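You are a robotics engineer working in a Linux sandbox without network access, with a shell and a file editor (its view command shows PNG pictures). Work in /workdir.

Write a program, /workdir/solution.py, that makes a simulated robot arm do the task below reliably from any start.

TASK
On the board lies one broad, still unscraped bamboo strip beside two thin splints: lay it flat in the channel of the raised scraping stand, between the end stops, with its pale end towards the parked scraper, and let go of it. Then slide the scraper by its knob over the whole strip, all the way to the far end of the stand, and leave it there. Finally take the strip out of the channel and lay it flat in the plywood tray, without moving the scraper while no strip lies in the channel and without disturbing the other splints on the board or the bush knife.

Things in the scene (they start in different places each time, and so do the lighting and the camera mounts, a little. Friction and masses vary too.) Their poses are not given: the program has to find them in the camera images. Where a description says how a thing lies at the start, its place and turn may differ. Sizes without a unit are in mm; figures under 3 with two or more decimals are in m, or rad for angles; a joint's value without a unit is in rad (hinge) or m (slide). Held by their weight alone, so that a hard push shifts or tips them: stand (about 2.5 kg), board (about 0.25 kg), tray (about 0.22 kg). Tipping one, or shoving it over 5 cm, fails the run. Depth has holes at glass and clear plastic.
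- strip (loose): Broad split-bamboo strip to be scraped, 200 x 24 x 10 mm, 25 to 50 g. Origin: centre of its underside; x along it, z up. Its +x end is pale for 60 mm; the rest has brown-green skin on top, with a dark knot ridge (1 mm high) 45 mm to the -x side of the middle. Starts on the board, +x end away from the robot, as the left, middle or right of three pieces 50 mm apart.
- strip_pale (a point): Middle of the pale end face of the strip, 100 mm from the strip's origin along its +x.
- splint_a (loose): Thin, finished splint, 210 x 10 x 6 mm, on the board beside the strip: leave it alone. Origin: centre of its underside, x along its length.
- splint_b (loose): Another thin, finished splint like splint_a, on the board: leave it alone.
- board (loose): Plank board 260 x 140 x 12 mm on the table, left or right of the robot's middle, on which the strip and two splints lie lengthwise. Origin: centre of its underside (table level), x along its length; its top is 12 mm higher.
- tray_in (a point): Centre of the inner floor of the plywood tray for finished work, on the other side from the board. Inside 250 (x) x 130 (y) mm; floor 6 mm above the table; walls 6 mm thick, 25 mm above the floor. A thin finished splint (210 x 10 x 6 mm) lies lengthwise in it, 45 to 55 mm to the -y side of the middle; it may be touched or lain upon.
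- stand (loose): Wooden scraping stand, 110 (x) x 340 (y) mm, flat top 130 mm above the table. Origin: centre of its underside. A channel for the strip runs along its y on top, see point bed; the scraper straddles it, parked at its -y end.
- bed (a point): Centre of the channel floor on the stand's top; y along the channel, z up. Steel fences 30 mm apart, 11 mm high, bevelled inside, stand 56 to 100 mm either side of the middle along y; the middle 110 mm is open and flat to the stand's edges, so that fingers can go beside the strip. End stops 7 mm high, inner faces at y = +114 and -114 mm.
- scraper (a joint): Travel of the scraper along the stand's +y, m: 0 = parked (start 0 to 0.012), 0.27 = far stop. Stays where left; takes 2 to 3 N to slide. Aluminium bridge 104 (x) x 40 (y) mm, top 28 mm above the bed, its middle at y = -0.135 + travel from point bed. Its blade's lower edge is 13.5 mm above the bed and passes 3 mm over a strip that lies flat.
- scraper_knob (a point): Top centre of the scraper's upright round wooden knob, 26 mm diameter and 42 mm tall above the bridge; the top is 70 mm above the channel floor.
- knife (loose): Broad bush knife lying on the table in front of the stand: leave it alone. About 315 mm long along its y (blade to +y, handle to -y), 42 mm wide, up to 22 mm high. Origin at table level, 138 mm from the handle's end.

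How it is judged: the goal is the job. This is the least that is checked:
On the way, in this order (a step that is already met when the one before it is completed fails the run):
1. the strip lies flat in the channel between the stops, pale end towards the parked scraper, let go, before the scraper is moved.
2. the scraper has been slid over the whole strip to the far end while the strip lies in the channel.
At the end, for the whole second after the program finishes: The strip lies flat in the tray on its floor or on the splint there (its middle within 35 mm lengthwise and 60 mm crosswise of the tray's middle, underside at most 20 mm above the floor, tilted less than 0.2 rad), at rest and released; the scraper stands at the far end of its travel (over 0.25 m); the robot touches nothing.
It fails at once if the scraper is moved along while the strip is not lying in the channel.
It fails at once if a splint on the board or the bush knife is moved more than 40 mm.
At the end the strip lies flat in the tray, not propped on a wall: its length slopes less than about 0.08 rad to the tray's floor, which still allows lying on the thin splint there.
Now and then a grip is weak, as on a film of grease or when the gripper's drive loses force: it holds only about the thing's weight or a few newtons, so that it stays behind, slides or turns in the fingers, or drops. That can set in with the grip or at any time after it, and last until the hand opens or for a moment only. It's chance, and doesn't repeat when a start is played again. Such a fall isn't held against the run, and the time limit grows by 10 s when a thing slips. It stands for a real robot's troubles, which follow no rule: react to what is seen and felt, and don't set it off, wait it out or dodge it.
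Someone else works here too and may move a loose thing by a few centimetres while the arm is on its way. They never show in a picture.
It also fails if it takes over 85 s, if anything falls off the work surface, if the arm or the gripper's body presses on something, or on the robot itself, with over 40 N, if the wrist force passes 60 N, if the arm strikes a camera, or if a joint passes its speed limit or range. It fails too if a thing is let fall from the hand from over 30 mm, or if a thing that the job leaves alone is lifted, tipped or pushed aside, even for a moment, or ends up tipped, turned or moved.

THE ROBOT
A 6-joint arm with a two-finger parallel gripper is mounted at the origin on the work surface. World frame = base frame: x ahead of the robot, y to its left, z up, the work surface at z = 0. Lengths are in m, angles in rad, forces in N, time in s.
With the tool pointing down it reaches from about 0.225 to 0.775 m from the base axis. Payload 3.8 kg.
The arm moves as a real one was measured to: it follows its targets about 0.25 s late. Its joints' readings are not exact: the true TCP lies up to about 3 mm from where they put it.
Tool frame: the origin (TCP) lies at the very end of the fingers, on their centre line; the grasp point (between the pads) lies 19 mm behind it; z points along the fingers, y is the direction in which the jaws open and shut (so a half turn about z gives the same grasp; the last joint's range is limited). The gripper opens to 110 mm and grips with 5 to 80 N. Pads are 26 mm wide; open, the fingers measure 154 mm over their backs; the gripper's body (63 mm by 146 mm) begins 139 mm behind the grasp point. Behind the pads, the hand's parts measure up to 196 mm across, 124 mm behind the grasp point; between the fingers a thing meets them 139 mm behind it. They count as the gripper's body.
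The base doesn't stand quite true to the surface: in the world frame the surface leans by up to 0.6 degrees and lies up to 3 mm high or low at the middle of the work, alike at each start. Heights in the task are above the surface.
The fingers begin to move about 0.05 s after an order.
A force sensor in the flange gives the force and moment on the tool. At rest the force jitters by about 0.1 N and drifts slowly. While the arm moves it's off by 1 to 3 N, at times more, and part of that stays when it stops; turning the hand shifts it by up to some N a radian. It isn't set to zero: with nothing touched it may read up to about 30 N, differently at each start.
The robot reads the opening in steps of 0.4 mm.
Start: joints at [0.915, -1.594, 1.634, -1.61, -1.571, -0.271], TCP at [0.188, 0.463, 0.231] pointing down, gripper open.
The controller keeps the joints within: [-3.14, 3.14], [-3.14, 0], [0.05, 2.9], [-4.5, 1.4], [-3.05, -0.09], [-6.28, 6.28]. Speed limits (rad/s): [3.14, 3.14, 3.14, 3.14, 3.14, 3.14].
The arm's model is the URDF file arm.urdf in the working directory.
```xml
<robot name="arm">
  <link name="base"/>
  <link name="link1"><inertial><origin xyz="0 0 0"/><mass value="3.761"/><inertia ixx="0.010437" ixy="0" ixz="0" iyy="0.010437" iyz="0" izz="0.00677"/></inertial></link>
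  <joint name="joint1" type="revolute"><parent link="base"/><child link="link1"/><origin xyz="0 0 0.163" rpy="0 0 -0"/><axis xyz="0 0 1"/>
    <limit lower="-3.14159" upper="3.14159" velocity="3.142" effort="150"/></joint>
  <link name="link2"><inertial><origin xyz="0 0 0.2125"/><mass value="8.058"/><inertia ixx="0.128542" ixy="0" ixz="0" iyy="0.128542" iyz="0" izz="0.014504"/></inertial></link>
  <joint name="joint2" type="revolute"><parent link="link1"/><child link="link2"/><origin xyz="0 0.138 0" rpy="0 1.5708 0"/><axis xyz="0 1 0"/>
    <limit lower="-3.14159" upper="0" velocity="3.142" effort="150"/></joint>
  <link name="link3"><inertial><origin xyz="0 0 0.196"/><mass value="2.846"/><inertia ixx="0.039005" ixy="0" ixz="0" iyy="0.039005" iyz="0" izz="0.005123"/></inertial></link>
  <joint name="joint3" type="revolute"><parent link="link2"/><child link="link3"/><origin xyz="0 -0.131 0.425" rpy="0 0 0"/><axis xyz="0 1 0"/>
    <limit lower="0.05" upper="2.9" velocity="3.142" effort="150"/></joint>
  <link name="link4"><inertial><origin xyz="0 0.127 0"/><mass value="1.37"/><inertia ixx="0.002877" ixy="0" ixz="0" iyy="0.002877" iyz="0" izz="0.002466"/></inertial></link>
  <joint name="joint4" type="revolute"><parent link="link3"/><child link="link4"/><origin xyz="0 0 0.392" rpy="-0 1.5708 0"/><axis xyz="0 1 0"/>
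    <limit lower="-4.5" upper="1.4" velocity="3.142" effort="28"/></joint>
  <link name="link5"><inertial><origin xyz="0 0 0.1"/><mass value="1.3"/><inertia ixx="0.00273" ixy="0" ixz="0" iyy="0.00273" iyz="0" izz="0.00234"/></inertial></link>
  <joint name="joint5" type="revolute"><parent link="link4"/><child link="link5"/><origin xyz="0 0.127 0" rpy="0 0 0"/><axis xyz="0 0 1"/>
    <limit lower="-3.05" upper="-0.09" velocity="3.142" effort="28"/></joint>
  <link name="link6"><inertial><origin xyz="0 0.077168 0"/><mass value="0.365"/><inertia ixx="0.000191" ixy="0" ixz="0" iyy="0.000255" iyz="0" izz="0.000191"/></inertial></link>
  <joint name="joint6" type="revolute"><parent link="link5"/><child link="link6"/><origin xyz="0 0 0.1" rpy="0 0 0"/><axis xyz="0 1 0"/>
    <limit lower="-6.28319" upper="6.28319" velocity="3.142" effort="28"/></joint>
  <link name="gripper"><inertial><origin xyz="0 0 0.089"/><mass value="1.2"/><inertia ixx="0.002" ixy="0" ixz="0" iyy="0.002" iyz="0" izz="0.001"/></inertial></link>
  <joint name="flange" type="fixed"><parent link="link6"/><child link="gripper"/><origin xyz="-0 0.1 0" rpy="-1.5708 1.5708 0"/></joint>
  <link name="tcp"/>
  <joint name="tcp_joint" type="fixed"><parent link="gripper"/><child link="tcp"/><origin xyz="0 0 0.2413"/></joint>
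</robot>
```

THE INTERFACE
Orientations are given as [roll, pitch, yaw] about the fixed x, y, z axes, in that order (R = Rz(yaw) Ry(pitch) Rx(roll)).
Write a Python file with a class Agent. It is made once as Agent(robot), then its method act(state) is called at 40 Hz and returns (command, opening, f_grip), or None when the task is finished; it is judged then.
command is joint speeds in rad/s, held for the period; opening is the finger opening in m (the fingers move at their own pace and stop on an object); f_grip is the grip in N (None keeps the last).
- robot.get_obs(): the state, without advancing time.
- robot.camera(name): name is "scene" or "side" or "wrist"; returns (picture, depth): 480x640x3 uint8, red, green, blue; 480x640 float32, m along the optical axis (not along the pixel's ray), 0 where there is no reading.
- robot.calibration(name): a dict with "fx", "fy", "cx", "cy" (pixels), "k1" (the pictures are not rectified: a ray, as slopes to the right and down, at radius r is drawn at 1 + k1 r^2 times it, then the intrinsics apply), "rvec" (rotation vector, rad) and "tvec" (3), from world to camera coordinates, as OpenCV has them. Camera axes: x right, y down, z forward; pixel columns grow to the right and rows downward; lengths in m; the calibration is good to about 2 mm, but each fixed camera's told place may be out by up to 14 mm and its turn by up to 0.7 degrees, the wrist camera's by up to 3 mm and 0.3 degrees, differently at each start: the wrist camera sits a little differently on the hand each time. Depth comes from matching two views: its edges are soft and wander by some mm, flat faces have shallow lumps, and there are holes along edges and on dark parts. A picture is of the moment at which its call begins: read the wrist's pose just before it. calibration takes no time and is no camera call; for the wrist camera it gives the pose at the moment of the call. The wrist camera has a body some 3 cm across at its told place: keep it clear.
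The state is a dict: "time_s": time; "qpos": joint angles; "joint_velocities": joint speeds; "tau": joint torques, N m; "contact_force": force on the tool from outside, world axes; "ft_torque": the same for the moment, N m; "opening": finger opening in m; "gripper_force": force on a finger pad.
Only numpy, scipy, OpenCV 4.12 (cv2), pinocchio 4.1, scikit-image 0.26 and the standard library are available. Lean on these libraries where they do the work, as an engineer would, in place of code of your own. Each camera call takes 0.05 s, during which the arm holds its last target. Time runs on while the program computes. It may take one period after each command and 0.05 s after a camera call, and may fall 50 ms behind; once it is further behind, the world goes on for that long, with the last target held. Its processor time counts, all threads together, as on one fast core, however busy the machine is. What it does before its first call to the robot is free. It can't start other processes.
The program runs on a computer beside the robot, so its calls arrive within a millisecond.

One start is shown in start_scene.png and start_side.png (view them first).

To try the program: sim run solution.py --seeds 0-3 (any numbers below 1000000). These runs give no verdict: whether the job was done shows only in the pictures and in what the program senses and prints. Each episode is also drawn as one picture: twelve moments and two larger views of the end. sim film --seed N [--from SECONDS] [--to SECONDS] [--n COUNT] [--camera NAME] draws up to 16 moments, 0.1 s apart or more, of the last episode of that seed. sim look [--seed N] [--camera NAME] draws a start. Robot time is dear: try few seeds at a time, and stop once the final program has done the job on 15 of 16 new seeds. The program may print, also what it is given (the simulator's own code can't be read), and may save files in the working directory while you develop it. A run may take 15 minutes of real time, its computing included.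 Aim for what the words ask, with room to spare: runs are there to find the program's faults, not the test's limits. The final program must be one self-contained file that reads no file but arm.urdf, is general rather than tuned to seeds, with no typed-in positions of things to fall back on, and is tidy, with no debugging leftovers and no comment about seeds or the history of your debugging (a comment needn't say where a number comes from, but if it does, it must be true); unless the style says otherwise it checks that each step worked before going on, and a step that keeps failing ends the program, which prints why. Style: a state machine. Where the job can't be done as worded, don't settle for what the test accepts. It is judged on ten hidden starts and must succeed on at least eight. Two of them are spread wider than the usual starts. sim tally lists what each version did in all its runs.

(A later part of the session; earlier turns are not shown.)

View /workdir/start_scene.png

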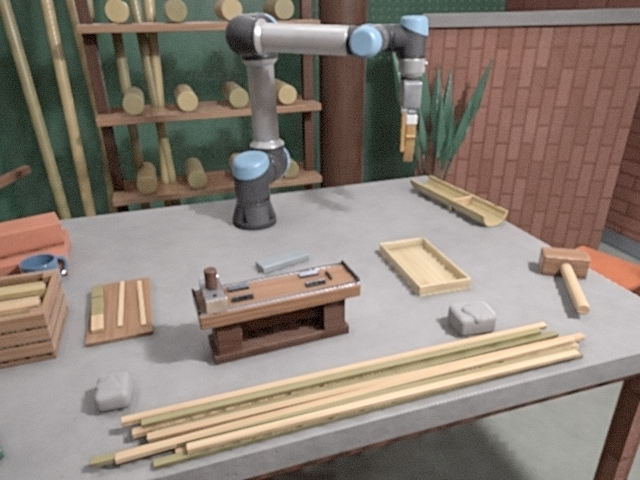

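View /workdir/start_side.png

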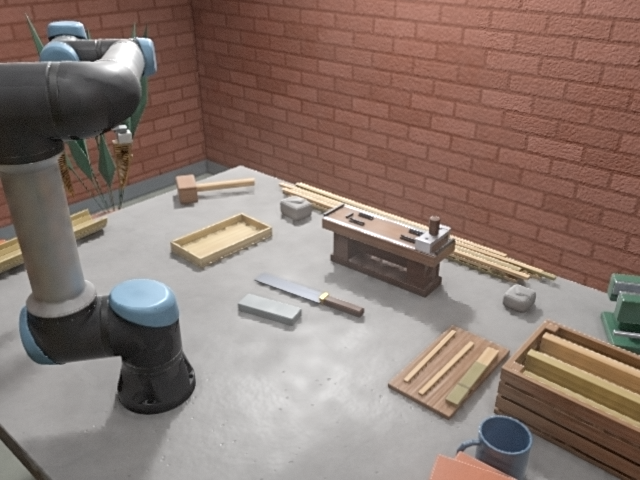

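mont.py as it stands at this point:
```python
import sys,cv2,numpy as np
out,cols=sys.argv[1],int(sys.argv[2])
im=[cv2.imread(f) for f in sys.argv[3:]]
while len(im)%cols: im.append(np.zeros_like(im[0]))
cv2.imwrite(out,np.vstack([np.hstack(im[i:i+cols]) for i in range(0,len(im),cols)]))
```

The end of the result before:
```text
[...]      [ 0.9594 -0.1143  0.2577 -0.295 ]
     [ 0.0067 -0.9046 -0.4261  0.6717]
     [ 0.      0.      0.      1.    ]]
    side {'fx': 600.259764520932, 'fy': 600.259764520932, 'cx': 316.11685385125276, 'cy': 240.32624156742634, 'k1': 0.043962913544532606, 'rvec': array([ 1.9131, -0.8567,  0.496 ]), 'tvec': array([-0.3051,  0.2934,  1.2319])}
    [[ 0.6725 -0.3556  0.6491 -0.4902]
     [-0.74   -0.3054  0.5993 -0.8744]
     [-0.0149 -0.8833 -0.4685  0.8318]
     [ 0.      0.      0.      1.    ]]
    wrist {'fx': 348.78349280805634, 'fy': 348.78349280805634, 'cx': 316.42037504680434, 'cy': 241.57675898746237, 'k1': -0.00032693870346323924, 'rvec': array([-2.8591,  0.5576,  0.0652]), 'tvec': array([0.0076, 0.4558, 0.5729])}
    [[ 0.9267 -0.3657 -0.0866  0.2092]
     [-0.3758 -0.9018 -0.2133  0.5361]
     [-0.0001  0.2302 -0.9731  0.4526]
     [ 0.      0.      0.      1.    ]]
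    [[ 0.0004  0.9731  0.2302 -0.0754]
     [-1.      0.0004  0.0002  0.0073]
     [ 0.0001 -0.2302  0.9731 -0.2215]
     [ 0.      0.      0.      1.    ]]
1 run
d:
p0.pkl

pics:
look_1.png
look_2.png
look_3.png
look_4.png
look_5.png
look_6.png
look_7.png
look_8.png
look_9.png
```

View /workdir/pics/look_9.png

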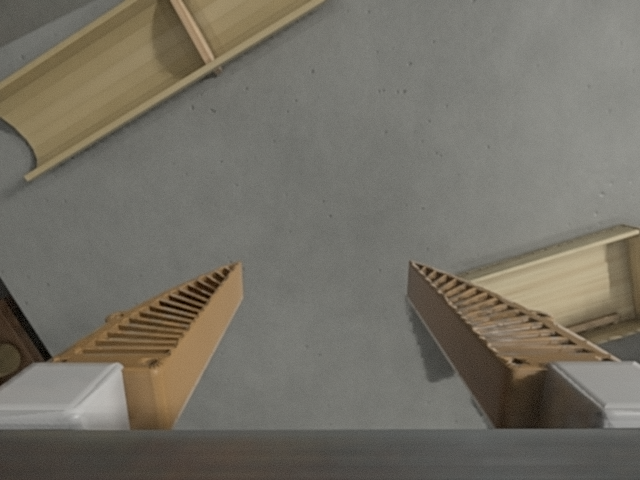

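```bash
cd /workdir; cat > ut.py <<'E'
import numpy as np, cv2, pickle
np.set_printoptions(precision=4,suppress=True,linewidth=170)
def cloud(c,dep):
    v,u=np.mgrid[:480,:640]; xd=(u-c['cx'])/c['fx']; yd=(v-c['cy'])/c['fy']; x,y=xd,yd
    for _ in range(4):
        k=1+c['k1']*(x*x+y*y); x,y=xd/k,yd/k
    R=cv2.Rodrigues(np.array(c['rvec']))[0]
    return (np.stack([x*dep,y*dep,dep],-1)-c['tvec'])@R
def top(views,res=0.003,x0=0.1,x1=0.95,y0=-0.65,y1=0.65,zr=(-0.01,0.05)):
    H=np.full((int((x1-x0)/res),int((y1-y0)/res)),np.nan); C=np.zeros(H.shape+(3,),np.uint8)
    P=np.vstack([cloud(c,d)[d>0] for c,i,d in views]); K=np.vstack([i[d>0] for c,i,d in views])
    o=np.argsort(P[:,2]); P,K=P[o],K[o]
    i=((P[:,0]-x0)/res).astype(int); j=((P[:,1]-y0)/res).astype(int)
    m=(i>0)&(j>0)&(i<H.shape[0])&(j<H.shape[1])&(P[:,2]<0.22)
    H[i[m],j[m]]=P[m,2]; C[i[m],j[m]]=K[m,::-1]
    return np.hstack([C,cm(H,*zr)])
def cm(H,a,b):
    o=cv2.applyColorMap(np.clip(np.nan_to_num((H-a)/(b-a))*255,0,255).astype(np.uint8),cv2.COLORMAP_TURBO); o[np.isnan(H)]=0; return o
E
python3 -c "
from ut import *
o=pickle.load(open('d/p0.pkl','rb'))
cv2.imwrite('m.png',cv2.resize(np.vstack([top([o[n]],0.005) for n in ('scene','side')]),None,fx=3,fy=3,interpolation=0))"
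```

View /workdir/m.png

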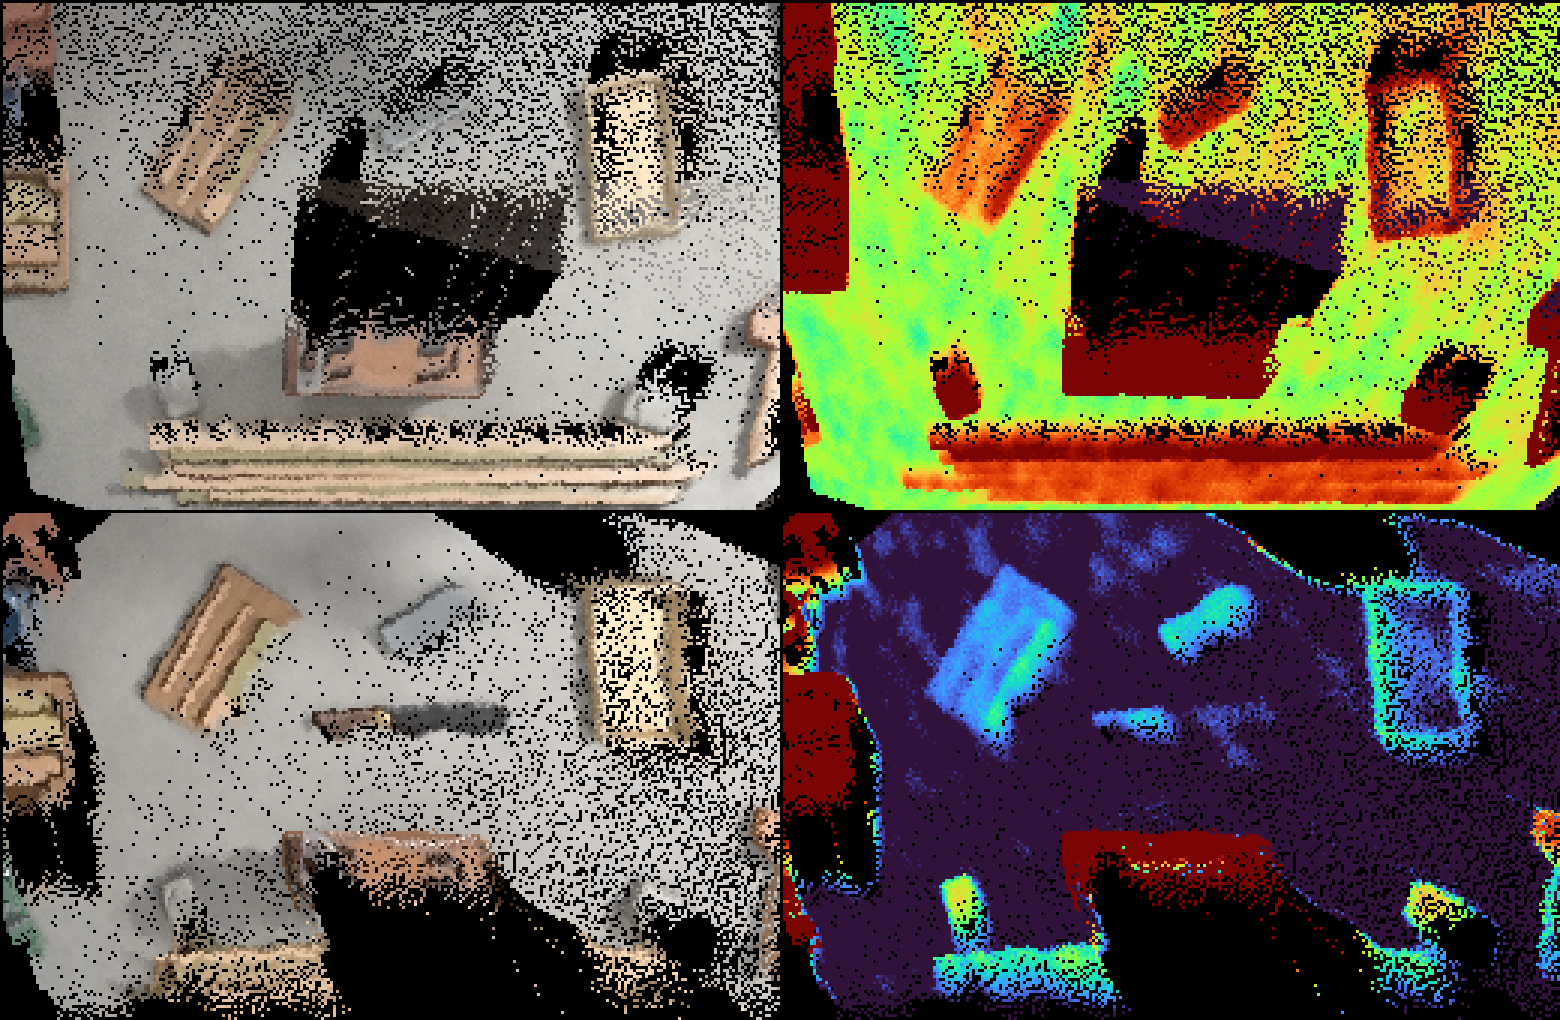

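```bash
cd /workdir; cat > probe2.py <<'E'
import numpy as np, pickle, cv2, pinocchio as pin, time
np.set_printoptions(precision=4,suppress=True,linewidth=150)
DT=0.025
def down(yaw):
    c,s=np.cos(yaw),np.sin(yaw)
    return np.array([[-c,-s,0],[-s,c,0],[0,0,-1.]])
class Agent:
    def __init__(s,robot):
        s.r=robot; s.m=pin.buildModelFromUrdf('arm.urdf'); s.d=s.m.createData(); s.f=s.m.getFrameId('tcp'); s.g=None; s.op=0.11; s.out=[]; s.log=[]
    def fk(s,q):
        pin.framesForwardKinematics(s.m,s.d,q); return s.d.oMf[s.f].copy()
    def ik(s,p,yaw,q):
        for _ in range(4):
            T=s.fk(q); e=np.r_[p-T.translation,pin.log3(down(yaw)@T.rotation.T)]
            q=q+np.linalg.solve(pin.computeFrameJacobian(s.m,s.d,q,s.f,pin.LOCAL_WORLD_ALIGNED),e)
        return q
    def move(s,p,yaw,T,w=0.8):
        X=s.fk(s.q); p0=X.translation; y0=np.arctan2(-X.rotation[1,0],-X.rotation[0,0]); n=int(T/DT)
        for i in range(1,n+1):
            t=i/n; a=t**3*(10-15*t+6*t*t)
            q=s.ik(p0+a*(np.array(p)-p0),y0+a*(yaw-y0),s.q); v=(q-s.q)/DT; s.q=q; yield v
        for i in range(int(w/DT)): yield np.zeros(6)
    def snap(s,tag):
        st=s.r.get_obs(); c=s.r.calibration('wrist'); im,d=s.r.camera('wrist')
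        T=s.fk(st['qpos']).homogeneous
        s.out.append(dict(tag=tag,c=c,im=im,d=d,T=T,st=st))
        C=np.eye(4); C[:3,:3]=cv2.Rodrigues(np.array(c['rvec']))[0]; C[:3,3]=c['tvec']; C=np.linalg.inv(C)
        print(tag,st['time_s'],T[:3,3],st['qpos']-s.q,(np.linalg.inv(T)@C)[:3,3],st['contact_force'],st['opening'])
    def run(s):
        yield from s.move([0.5,0,0.42],0,2.0); s.snap('survey')
        yield from s.move([0.33,-0.27,0.2],-0.5,2.0); s.snap('board')
        s.op=0.05
        yield from s.move([0.36,-0.24,0.08],-0.5,1.0); s.snap('boardlow')
        s.op=0.024
        yield from s.move([0.36,-0.24,0.3],-0.5,1.0); s.snap('closed')
        s.op=0.11
        yield from s.move([0.69,0,0.3],-1.57,2.0); s.snap('stand')
        yield from s.move([0.69,0,0.18],-1.57,1.0); s.snap('standlow')
        yield from s.move([0.69,0,0.3],-1.57,1.0,0)
        yield from s.move([0.69,0,0.28],0,1.5); s.snap('standx')
        yield from s.move([0.36,0.39,0.25],0,2.0); s.snap('tray')
        pickle.dump((s.out,s.log),open('d/p1.pkl','wb'))
    def act(s,st):
        if s.g is None: s.q=np.array(st['qpos']); s.g=s.run()
        s.log.append(np.r_[st['time_s'],s.fk(s.q).translation,s.fk(st['qpos']).translation,st['contact_force'],st['opening']])
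        v=next(s.g,None)
        return None if v is None else (v,s.op,20)
E
sim run probe2.py --seeds 0; python3 -c "
from ut import *
o,l=pickle.load(open('d/p1.pkl','rb'))
for i,v in enumerate(o):
    z=cloud(v['c'],v['d'])[...,2]; z[v['d']==0]=np.nan
    b=0.12 if 'stand' in v['tag'] else -0.01
    cv2.imwrite(f'd/v{i}.png',np.hstack([v['im'][...,::-1],cm(z,b,b+0.05)]))
l=np.array(l); print(l[220:300:3])
"; python3 mont.py m.png 1 d/v[0-3].png;  python3 mont.py m2.png 1 d/v[4-7].png
```

View /workdir/m.png

View /workdir/m2.png

```text
seed 0: ran (21.6 s)
  peaks (forces smoothed over 0.04 s; joint_speed as a share of its limit): {'wrist_N': 1.49, 'joint_speed': 0.58}
  printed:
    survey 2.8 [0.5  0.   0.42] [ 0.     -0.      0.0001 -0.     -0.     -0.    ] [-0.0754  0.0073 -0.2215] [ 13.9367  13.3102 -30.0646] 0.109969
    board 5.65 [ 0.33 -0.27  0.2 ] [ 0. -0. -0.  0. -0.  0.] [-0.0754  0.0073 -0.2215] [ 13.5954  10.2641 -29.1381] 0.109969
    boardlow 7.5 [ 0.36 -0.24  0.08] [-0.     -0.     -0.0001  0.0001 -0.     -0.    ] [-0.0754  0.0073 -0.2215] [ 13.7378   9.5177 -29.2517] 0.050022
    closed 9.35 [ 0.36   -0.24    0.2999] [ 0.     -0.      0.0002 -0.0001 -0.      0.    ] [-0.0754  0.0073 -0.2215] [ 13.7972   9.5609 -30.1485] 0.02382
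    stand 12.2 [ 0.69 -0.    0.3 ] [-0.     -0.0001  0.0001 -0.     -0.     -0.0001] [-0.0754  0.0073 -0.2215] [  9.1844   5.4037 -29.6356] 0.109969
    standlow 14.05 [ 0.69 -0.    0.18] [ 0.     -0.     -0.0001  0.0001 -0.      0.    ] [-0.0754  0.0073 -0.2215] [  8.7715   5.8937 -29.2617] 0.109969
    standx 17.4 [0.69 0.   0.28] [ 0.      0.     -0.      0.     -0.      0.0002] [-0.0754  0.0073 -0.2215] [ 13.5774  12.6772 -28.9223] 0.109969
    tray 20.25 [0.36 0.39 0.25] [-0. -0.  0.  0. -0. -0.] [-0.0754  0.0073 -0.2215] [ 14.1941  12.847  -29.4814] 0.109969
seed 0 drawn, picture: /workdir/pics/film_2_0.png
1 run
[[  5.55     0.33    -0.27     0.2      0.33    -0.27     0.2     13.9343   9.9055 -28.9221   0.11  ]
 [  5.625    0.33    -0.27     0.2      0.33    -0.27     0.2     13.7586  10.3914 -29.2631   0.11  ]
 [  5.75     0.33    -0.27     0.1999   0.33    -0.27     0.2     13.889   10.0375 -29.6281   0.11  ]
 [  5.825    0.3305  -0.2695   0.1981   0.33    -0.27     0.2     13.853    9.9576 -29.4491   0.0929]
 [  5.9      0.3317  -0.2683   0.193    0.3301  -0.2699   0.1997  13.7781   9.6836 -28.8216   0.0651]
 [  5.975    0.3339  -0.2661   0.1842   0.3304  -0.2697   0.1985  13.7971   9.6181 -28.3412   0.0532]
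 [  6.05     0.3371  -0.2629   0.1718   0.3313  -0.269    0.1953  13.3743   9.6324 -28.2559   0.0508]
 [  6.125    0.3408  -0.2592   0.1566   0.3328  -0.2677   0.1896  13.2471   9.8848 -28.2912   0.05  ]
 [  6.2      0.345   -0.255    0.14     0.3351  -0.2656   0.1809  13.3174   9.4676 -27.916    0.05  ]
 [  6.275    0.3492  -0.2508   0.1234   0.338   -0.263    0.1695  12.3471   9.5522 -28.4371   0.05  ]
 [  6.35     0.3529  -0.2471   0.1082   0.3415  -0.2598   0.156   13.0231   9.3456 -27.9267   0.05  ]
 [  6.425    0.3561  -0.2439   0.0958   0.3453  -0.2563   0.1413  12.3927   9.5982 -30.3653   0.05  ]
 [  6.5      0.3583  -0.2417   0.087    0.3489  -0.2526   0.1267  12.2843   9.5258 -30.1397   0.05  ]
 [  6.575    0.3595  -0.2405   0.0819   0.3522  -0.2492   0.1133  12.8263   9.4248 -29.9601   0.05  ]
 [  6.65     0.36    -0.24     0.0801   0.3549  -0.2462   0.102   14.6168   9.5783 -30.4332   0.05  ]
 [  6.725    0.36    -0.24     0.08     0.3568  -0.2438   0.0936  14.5465   9.7139 -29.5476   0.05  ]
 [  6.8      0.36    -0.24     0.08     0.3581  -0.2422   0.0879  13.3379   9.7643 -29.862    0.05  ]
 [  6.875    0.36    -0.24     0.08     0.3589  -0.2413   0.0846  13.7604   9.7662 -29.1704   0.05  ]
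 [  6.95     0.36    -0.24     0.08     0.3594  -0.2407   0.0826  13.3765   9.9876 -29.007    0.05  ]
 [  7.025    0.36    -0.24     0.08     0.3597  -0.2404   0.0814  13.7484   9.6571 -29.688    0.05  ]
 [  7.1      0.36    -0.24     0.08     0.3598  -0.2402   0.0808  13.5352  10.1877 -29.2165   0.05  ]
 [  7.175    0.36    -0.24     0.08     0.3599  -0.2401   0.0804  13.2741  10.2141 -29.4253   0.05  ]
 [  7.25     0.36    -0.24     0.08     0.3599  -0.2401   0.0802  13.4137   9.8819 -29.6053   0.05  ]
 [  7.325    0.36    -0.24     0.08     0.36    -0.24     0.0801  13.8856  10.0307 -29.1344   0.05  ]
 [  7.4      0.36    -0.24     0.08     0.36    -0.24     0.0801  13.6733   9.7125 -29.1901   0.05  ]
 [  7.475    0.36    -0.24     0.08     0.36    -0.24     0.08    13.7629   9.903  -29.5754   0.05  ]
 [  7.6      0.36    -0.24     0.0803   0.36    -0.24     0.08    13.5794   9.725  -29.2471   0.05  ]]
```

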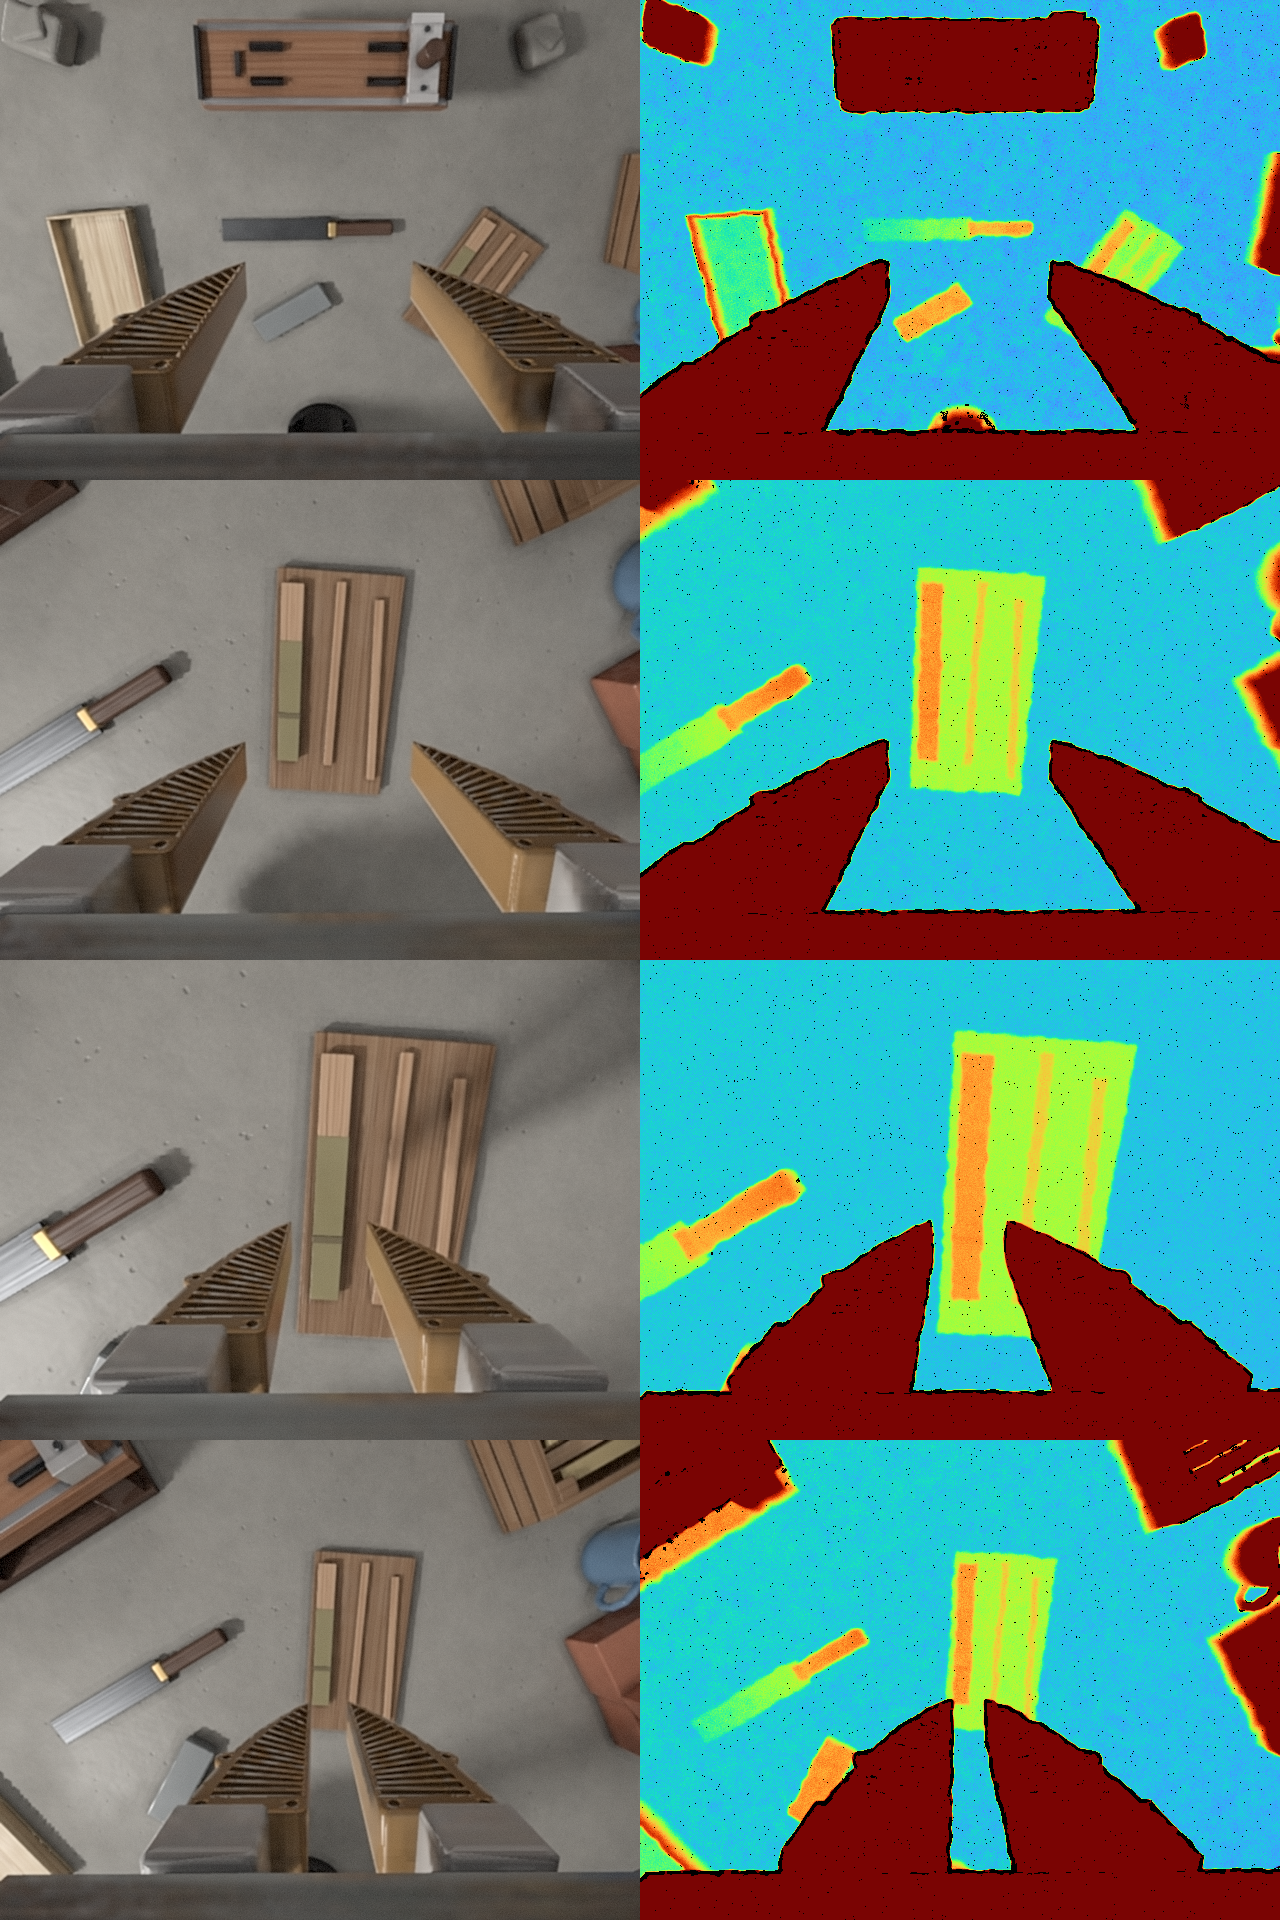

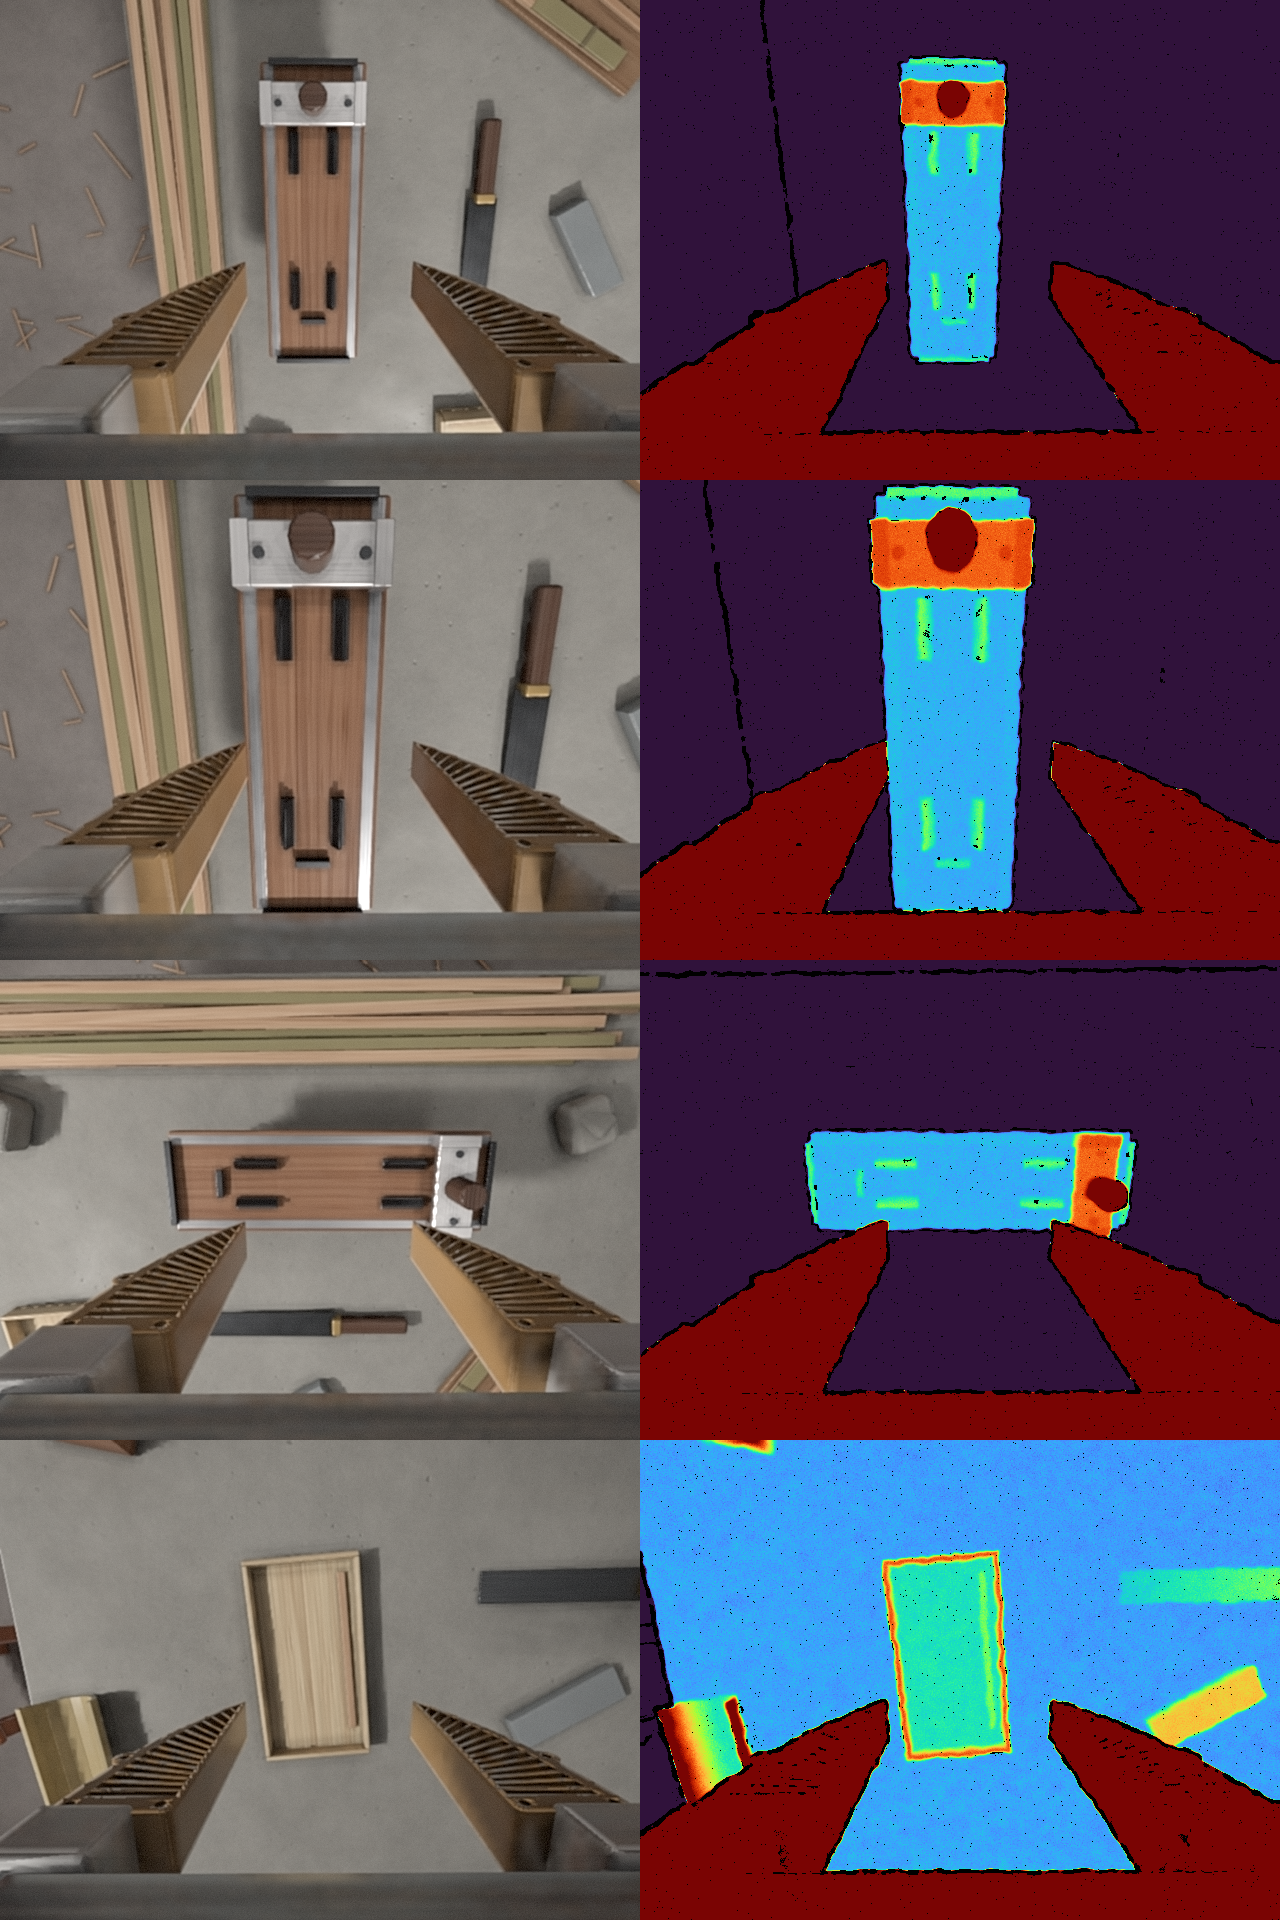

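```bash
cd /workdir; cat > a1.py <<'E'
from ut import *
o,l=pickle.load(open('d/p1.pkl','rb'))
for v in o:
    P=cloud(v['c'],v['d']); ok=v['d']>0; z=P[ok][:,2]
    h,e=np.histogram(z,np.arange(-0.01,0.22,0.0005))
    from scipy.signal import find_peaks
    pk=find_peaks(h,prominence=60)[0]
    print(v['tag'],[(round(float(np.median(z[abs(z-e[k])<0.002]))*1000,1),int(h[k])) for k in pk], v['d'][ok].min())
v=o[0]; T=v['T']; P=(cloud(v['c'],v['d'])-T[:3,3])@T[:3,:3]; m=(v['d']>0)&(v['d']<0.3); Q=P[m]; K=v['im'][m][:,::-1]
im=np.full((900,1800,3),255,np.uint8)
for k in range(-200,30,10): im[int((k+200)*3.8)]=200
for a,off in ((1,500),(0,1400)):
    for k in range(-100,101,10): im[:,int(off+k*3.8)]=200 if k else 0
    im[np.clip(((Q[:,2]+0.2)*3800).astype(int),0,899),np.clip((Q[:,a]*3800+off).astype(int),0,1799)]=K
im[760]=0
cv2.imwrite('m.png',im)
for v in o:
  T=v['T']; P=(cloud(v['c'],v['d'])-T[:3,3])@T[:3,:3]; Q=P[v['d']>0]; h=v['st']['opening']/2
  print(v['tag'],h,[[round(float(np.median(Q[(abs(Q[:,0])<0.008)&(abs(Q[:,2]-z)<0.01)&(abs(Q[:,1]-s*h)<0.006)][:,1]))*1000,2) for s in (-1,1)] for z in (-0.02,-0.05,-0.08)])
cv2.imwrite('m2.png',np.vstack([cv2.resize(o[0]['im'][240:340,200:460,::-1],None,fx=5,fy=5,interpolation=cv2.INTER_CUBIC),cv2.resize(o[5]['im'][70:220,180:440,::-1],None,fx=5,fy=5,interpolation=cv2.INTER_CUBIC)]))
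for n,i,(r,c) in [('green',2,(220,328)),('pale',2,(130,335)),('board',2,(130,375)),('table',2,(130,200)),('tray',7,(200,300)),('traywall',7,(200,255)),('finger',2,(380,400)),('stand',5,(240,312))]:
    p=o[i]['im'][r-2:r+3,c-2:c+3]; print(n,p.mean((0,1)),cv2.cvtColor(p,cv2.COLOR_RGB2HSV).mean((0,1)),p.std((0,1)))
E
python3 a1.py
```

View /workdir/m.png

View /workdir/m2.png

```text
survey [(2.5, 24580), (9.0, 1288), (13.5, 794), (24.5, 619), (41.5, 210), (52.3, 242), (132.5, 2924), (160.2, 267), (201.9, 72)] 0.057876628
board [(3.9, 33896), (15.7, 4198), (21.1, 786), (26.1, 1093), (113.5, 202)] 0.057691112
boardlow [(3.6, 41539), (15.3, 7238), (21.0, 1074), (25.7, 2236), (186.0, 242), (191.2, 297), (197.5, 272), (204.3, 1497)] 0.05756672
closed [(3.8, 27401), (10.6, 720), (15.6, 2073), (20.6, 548), (26.1, 1525), (65.0, 528), (72.8, 171), (98.3, 230), (113.3, 398), (134.7, 863), (164.0, 185)] 0.05779046
stand [(1.0, 14365), (11.7, 969), (24.0, 2413), (34.8, 1122), (131.9, 4175), (139.6, 245), (160.1, 496), (201.4, 134)] 0.057716075
standlow [(0.8, 15748), (10.0, 554), (24.3, 3661), (34.9, 1676), (131.8, 9673), (140.6, 491), (159.9, 1432), (201.6, 439)] 0.05768196
standx [(1.8, 21481), (8.1, 583), (12.6, 828), (23.1, 5256), (34.0, 2424), (41.3, 202), (131.9, 4824), (139.6, 272), (159.5, 496), (201.2, 140)] 0.057989623
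tray [(0.6, 34727), (6.7, 3935), (10.8, 727), (22.2, 859), (29.5, 366), (47.4, 122)] 0.05773663
survey 0.0549845 [[-55.66, 53.9], [-55.6, 53.74], [-55.79, 53.52]]
board 0.0549845 [[-55.7, 53.52], [-55.32, 53.76], [-55.83, 53.47]]
boardlow 0.025011 [[-25.28, 24.04], [-25.87, 23.73], [-25.88, 23.63]]
closed 0.01191 [[-12.57, 11.38], [-12.7, 11.14], [-13.04, 10.84]]
stand 0.0549845 [[-55.83, 53.69], [-55.57, 53.61], [-55.75, 53.51]]
standlow 0.0549845 [[-55.75, 53.78], [-55.52, 53.67], [-55.75, 53.51]]
standx 0.0549845 [[-55.83, 53.72], [-55.6, 53.62], [-55.56, 53.55]]
tray 0.0549845 [[-55.82, 53.97], [-55.51, 53.73], [-55.71, 53.33]]
green [137.48 127.28  96.36] [ 22.8   76.32 137.48] [2.5159 2.4903 2.5594]
pale [176.92 144.44 117.2 ] [ 14.    86.08 176.92] [4.8326 4.7923 4.6819]
board [136.56 110.44  89.08] [ 13.32  88.76 136.56] [3.92   4.1865 4.3074]
table [149.08 145.32 138.72] [ 19.08  17.72 149.08] [2.2076 2.1489 2.2542]
tray [177.08 156.72 128.64] [ 17.44  69.76 177.08] [5.0905 5.7586 5.8164]
traywall [149.32 132.12 108.88] [ 17.32  73.84 149.32] [39.5937 39.3602 38.3159]
finger [166.16 137.28 105.76] [ 15.76  92.84 166.16] [3.4488 4.9681 6.683 ]
stand [148.36 111.48  88.64] [ 11.84 102.72 148.36] [2.9649 3.074  3.0709]
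```

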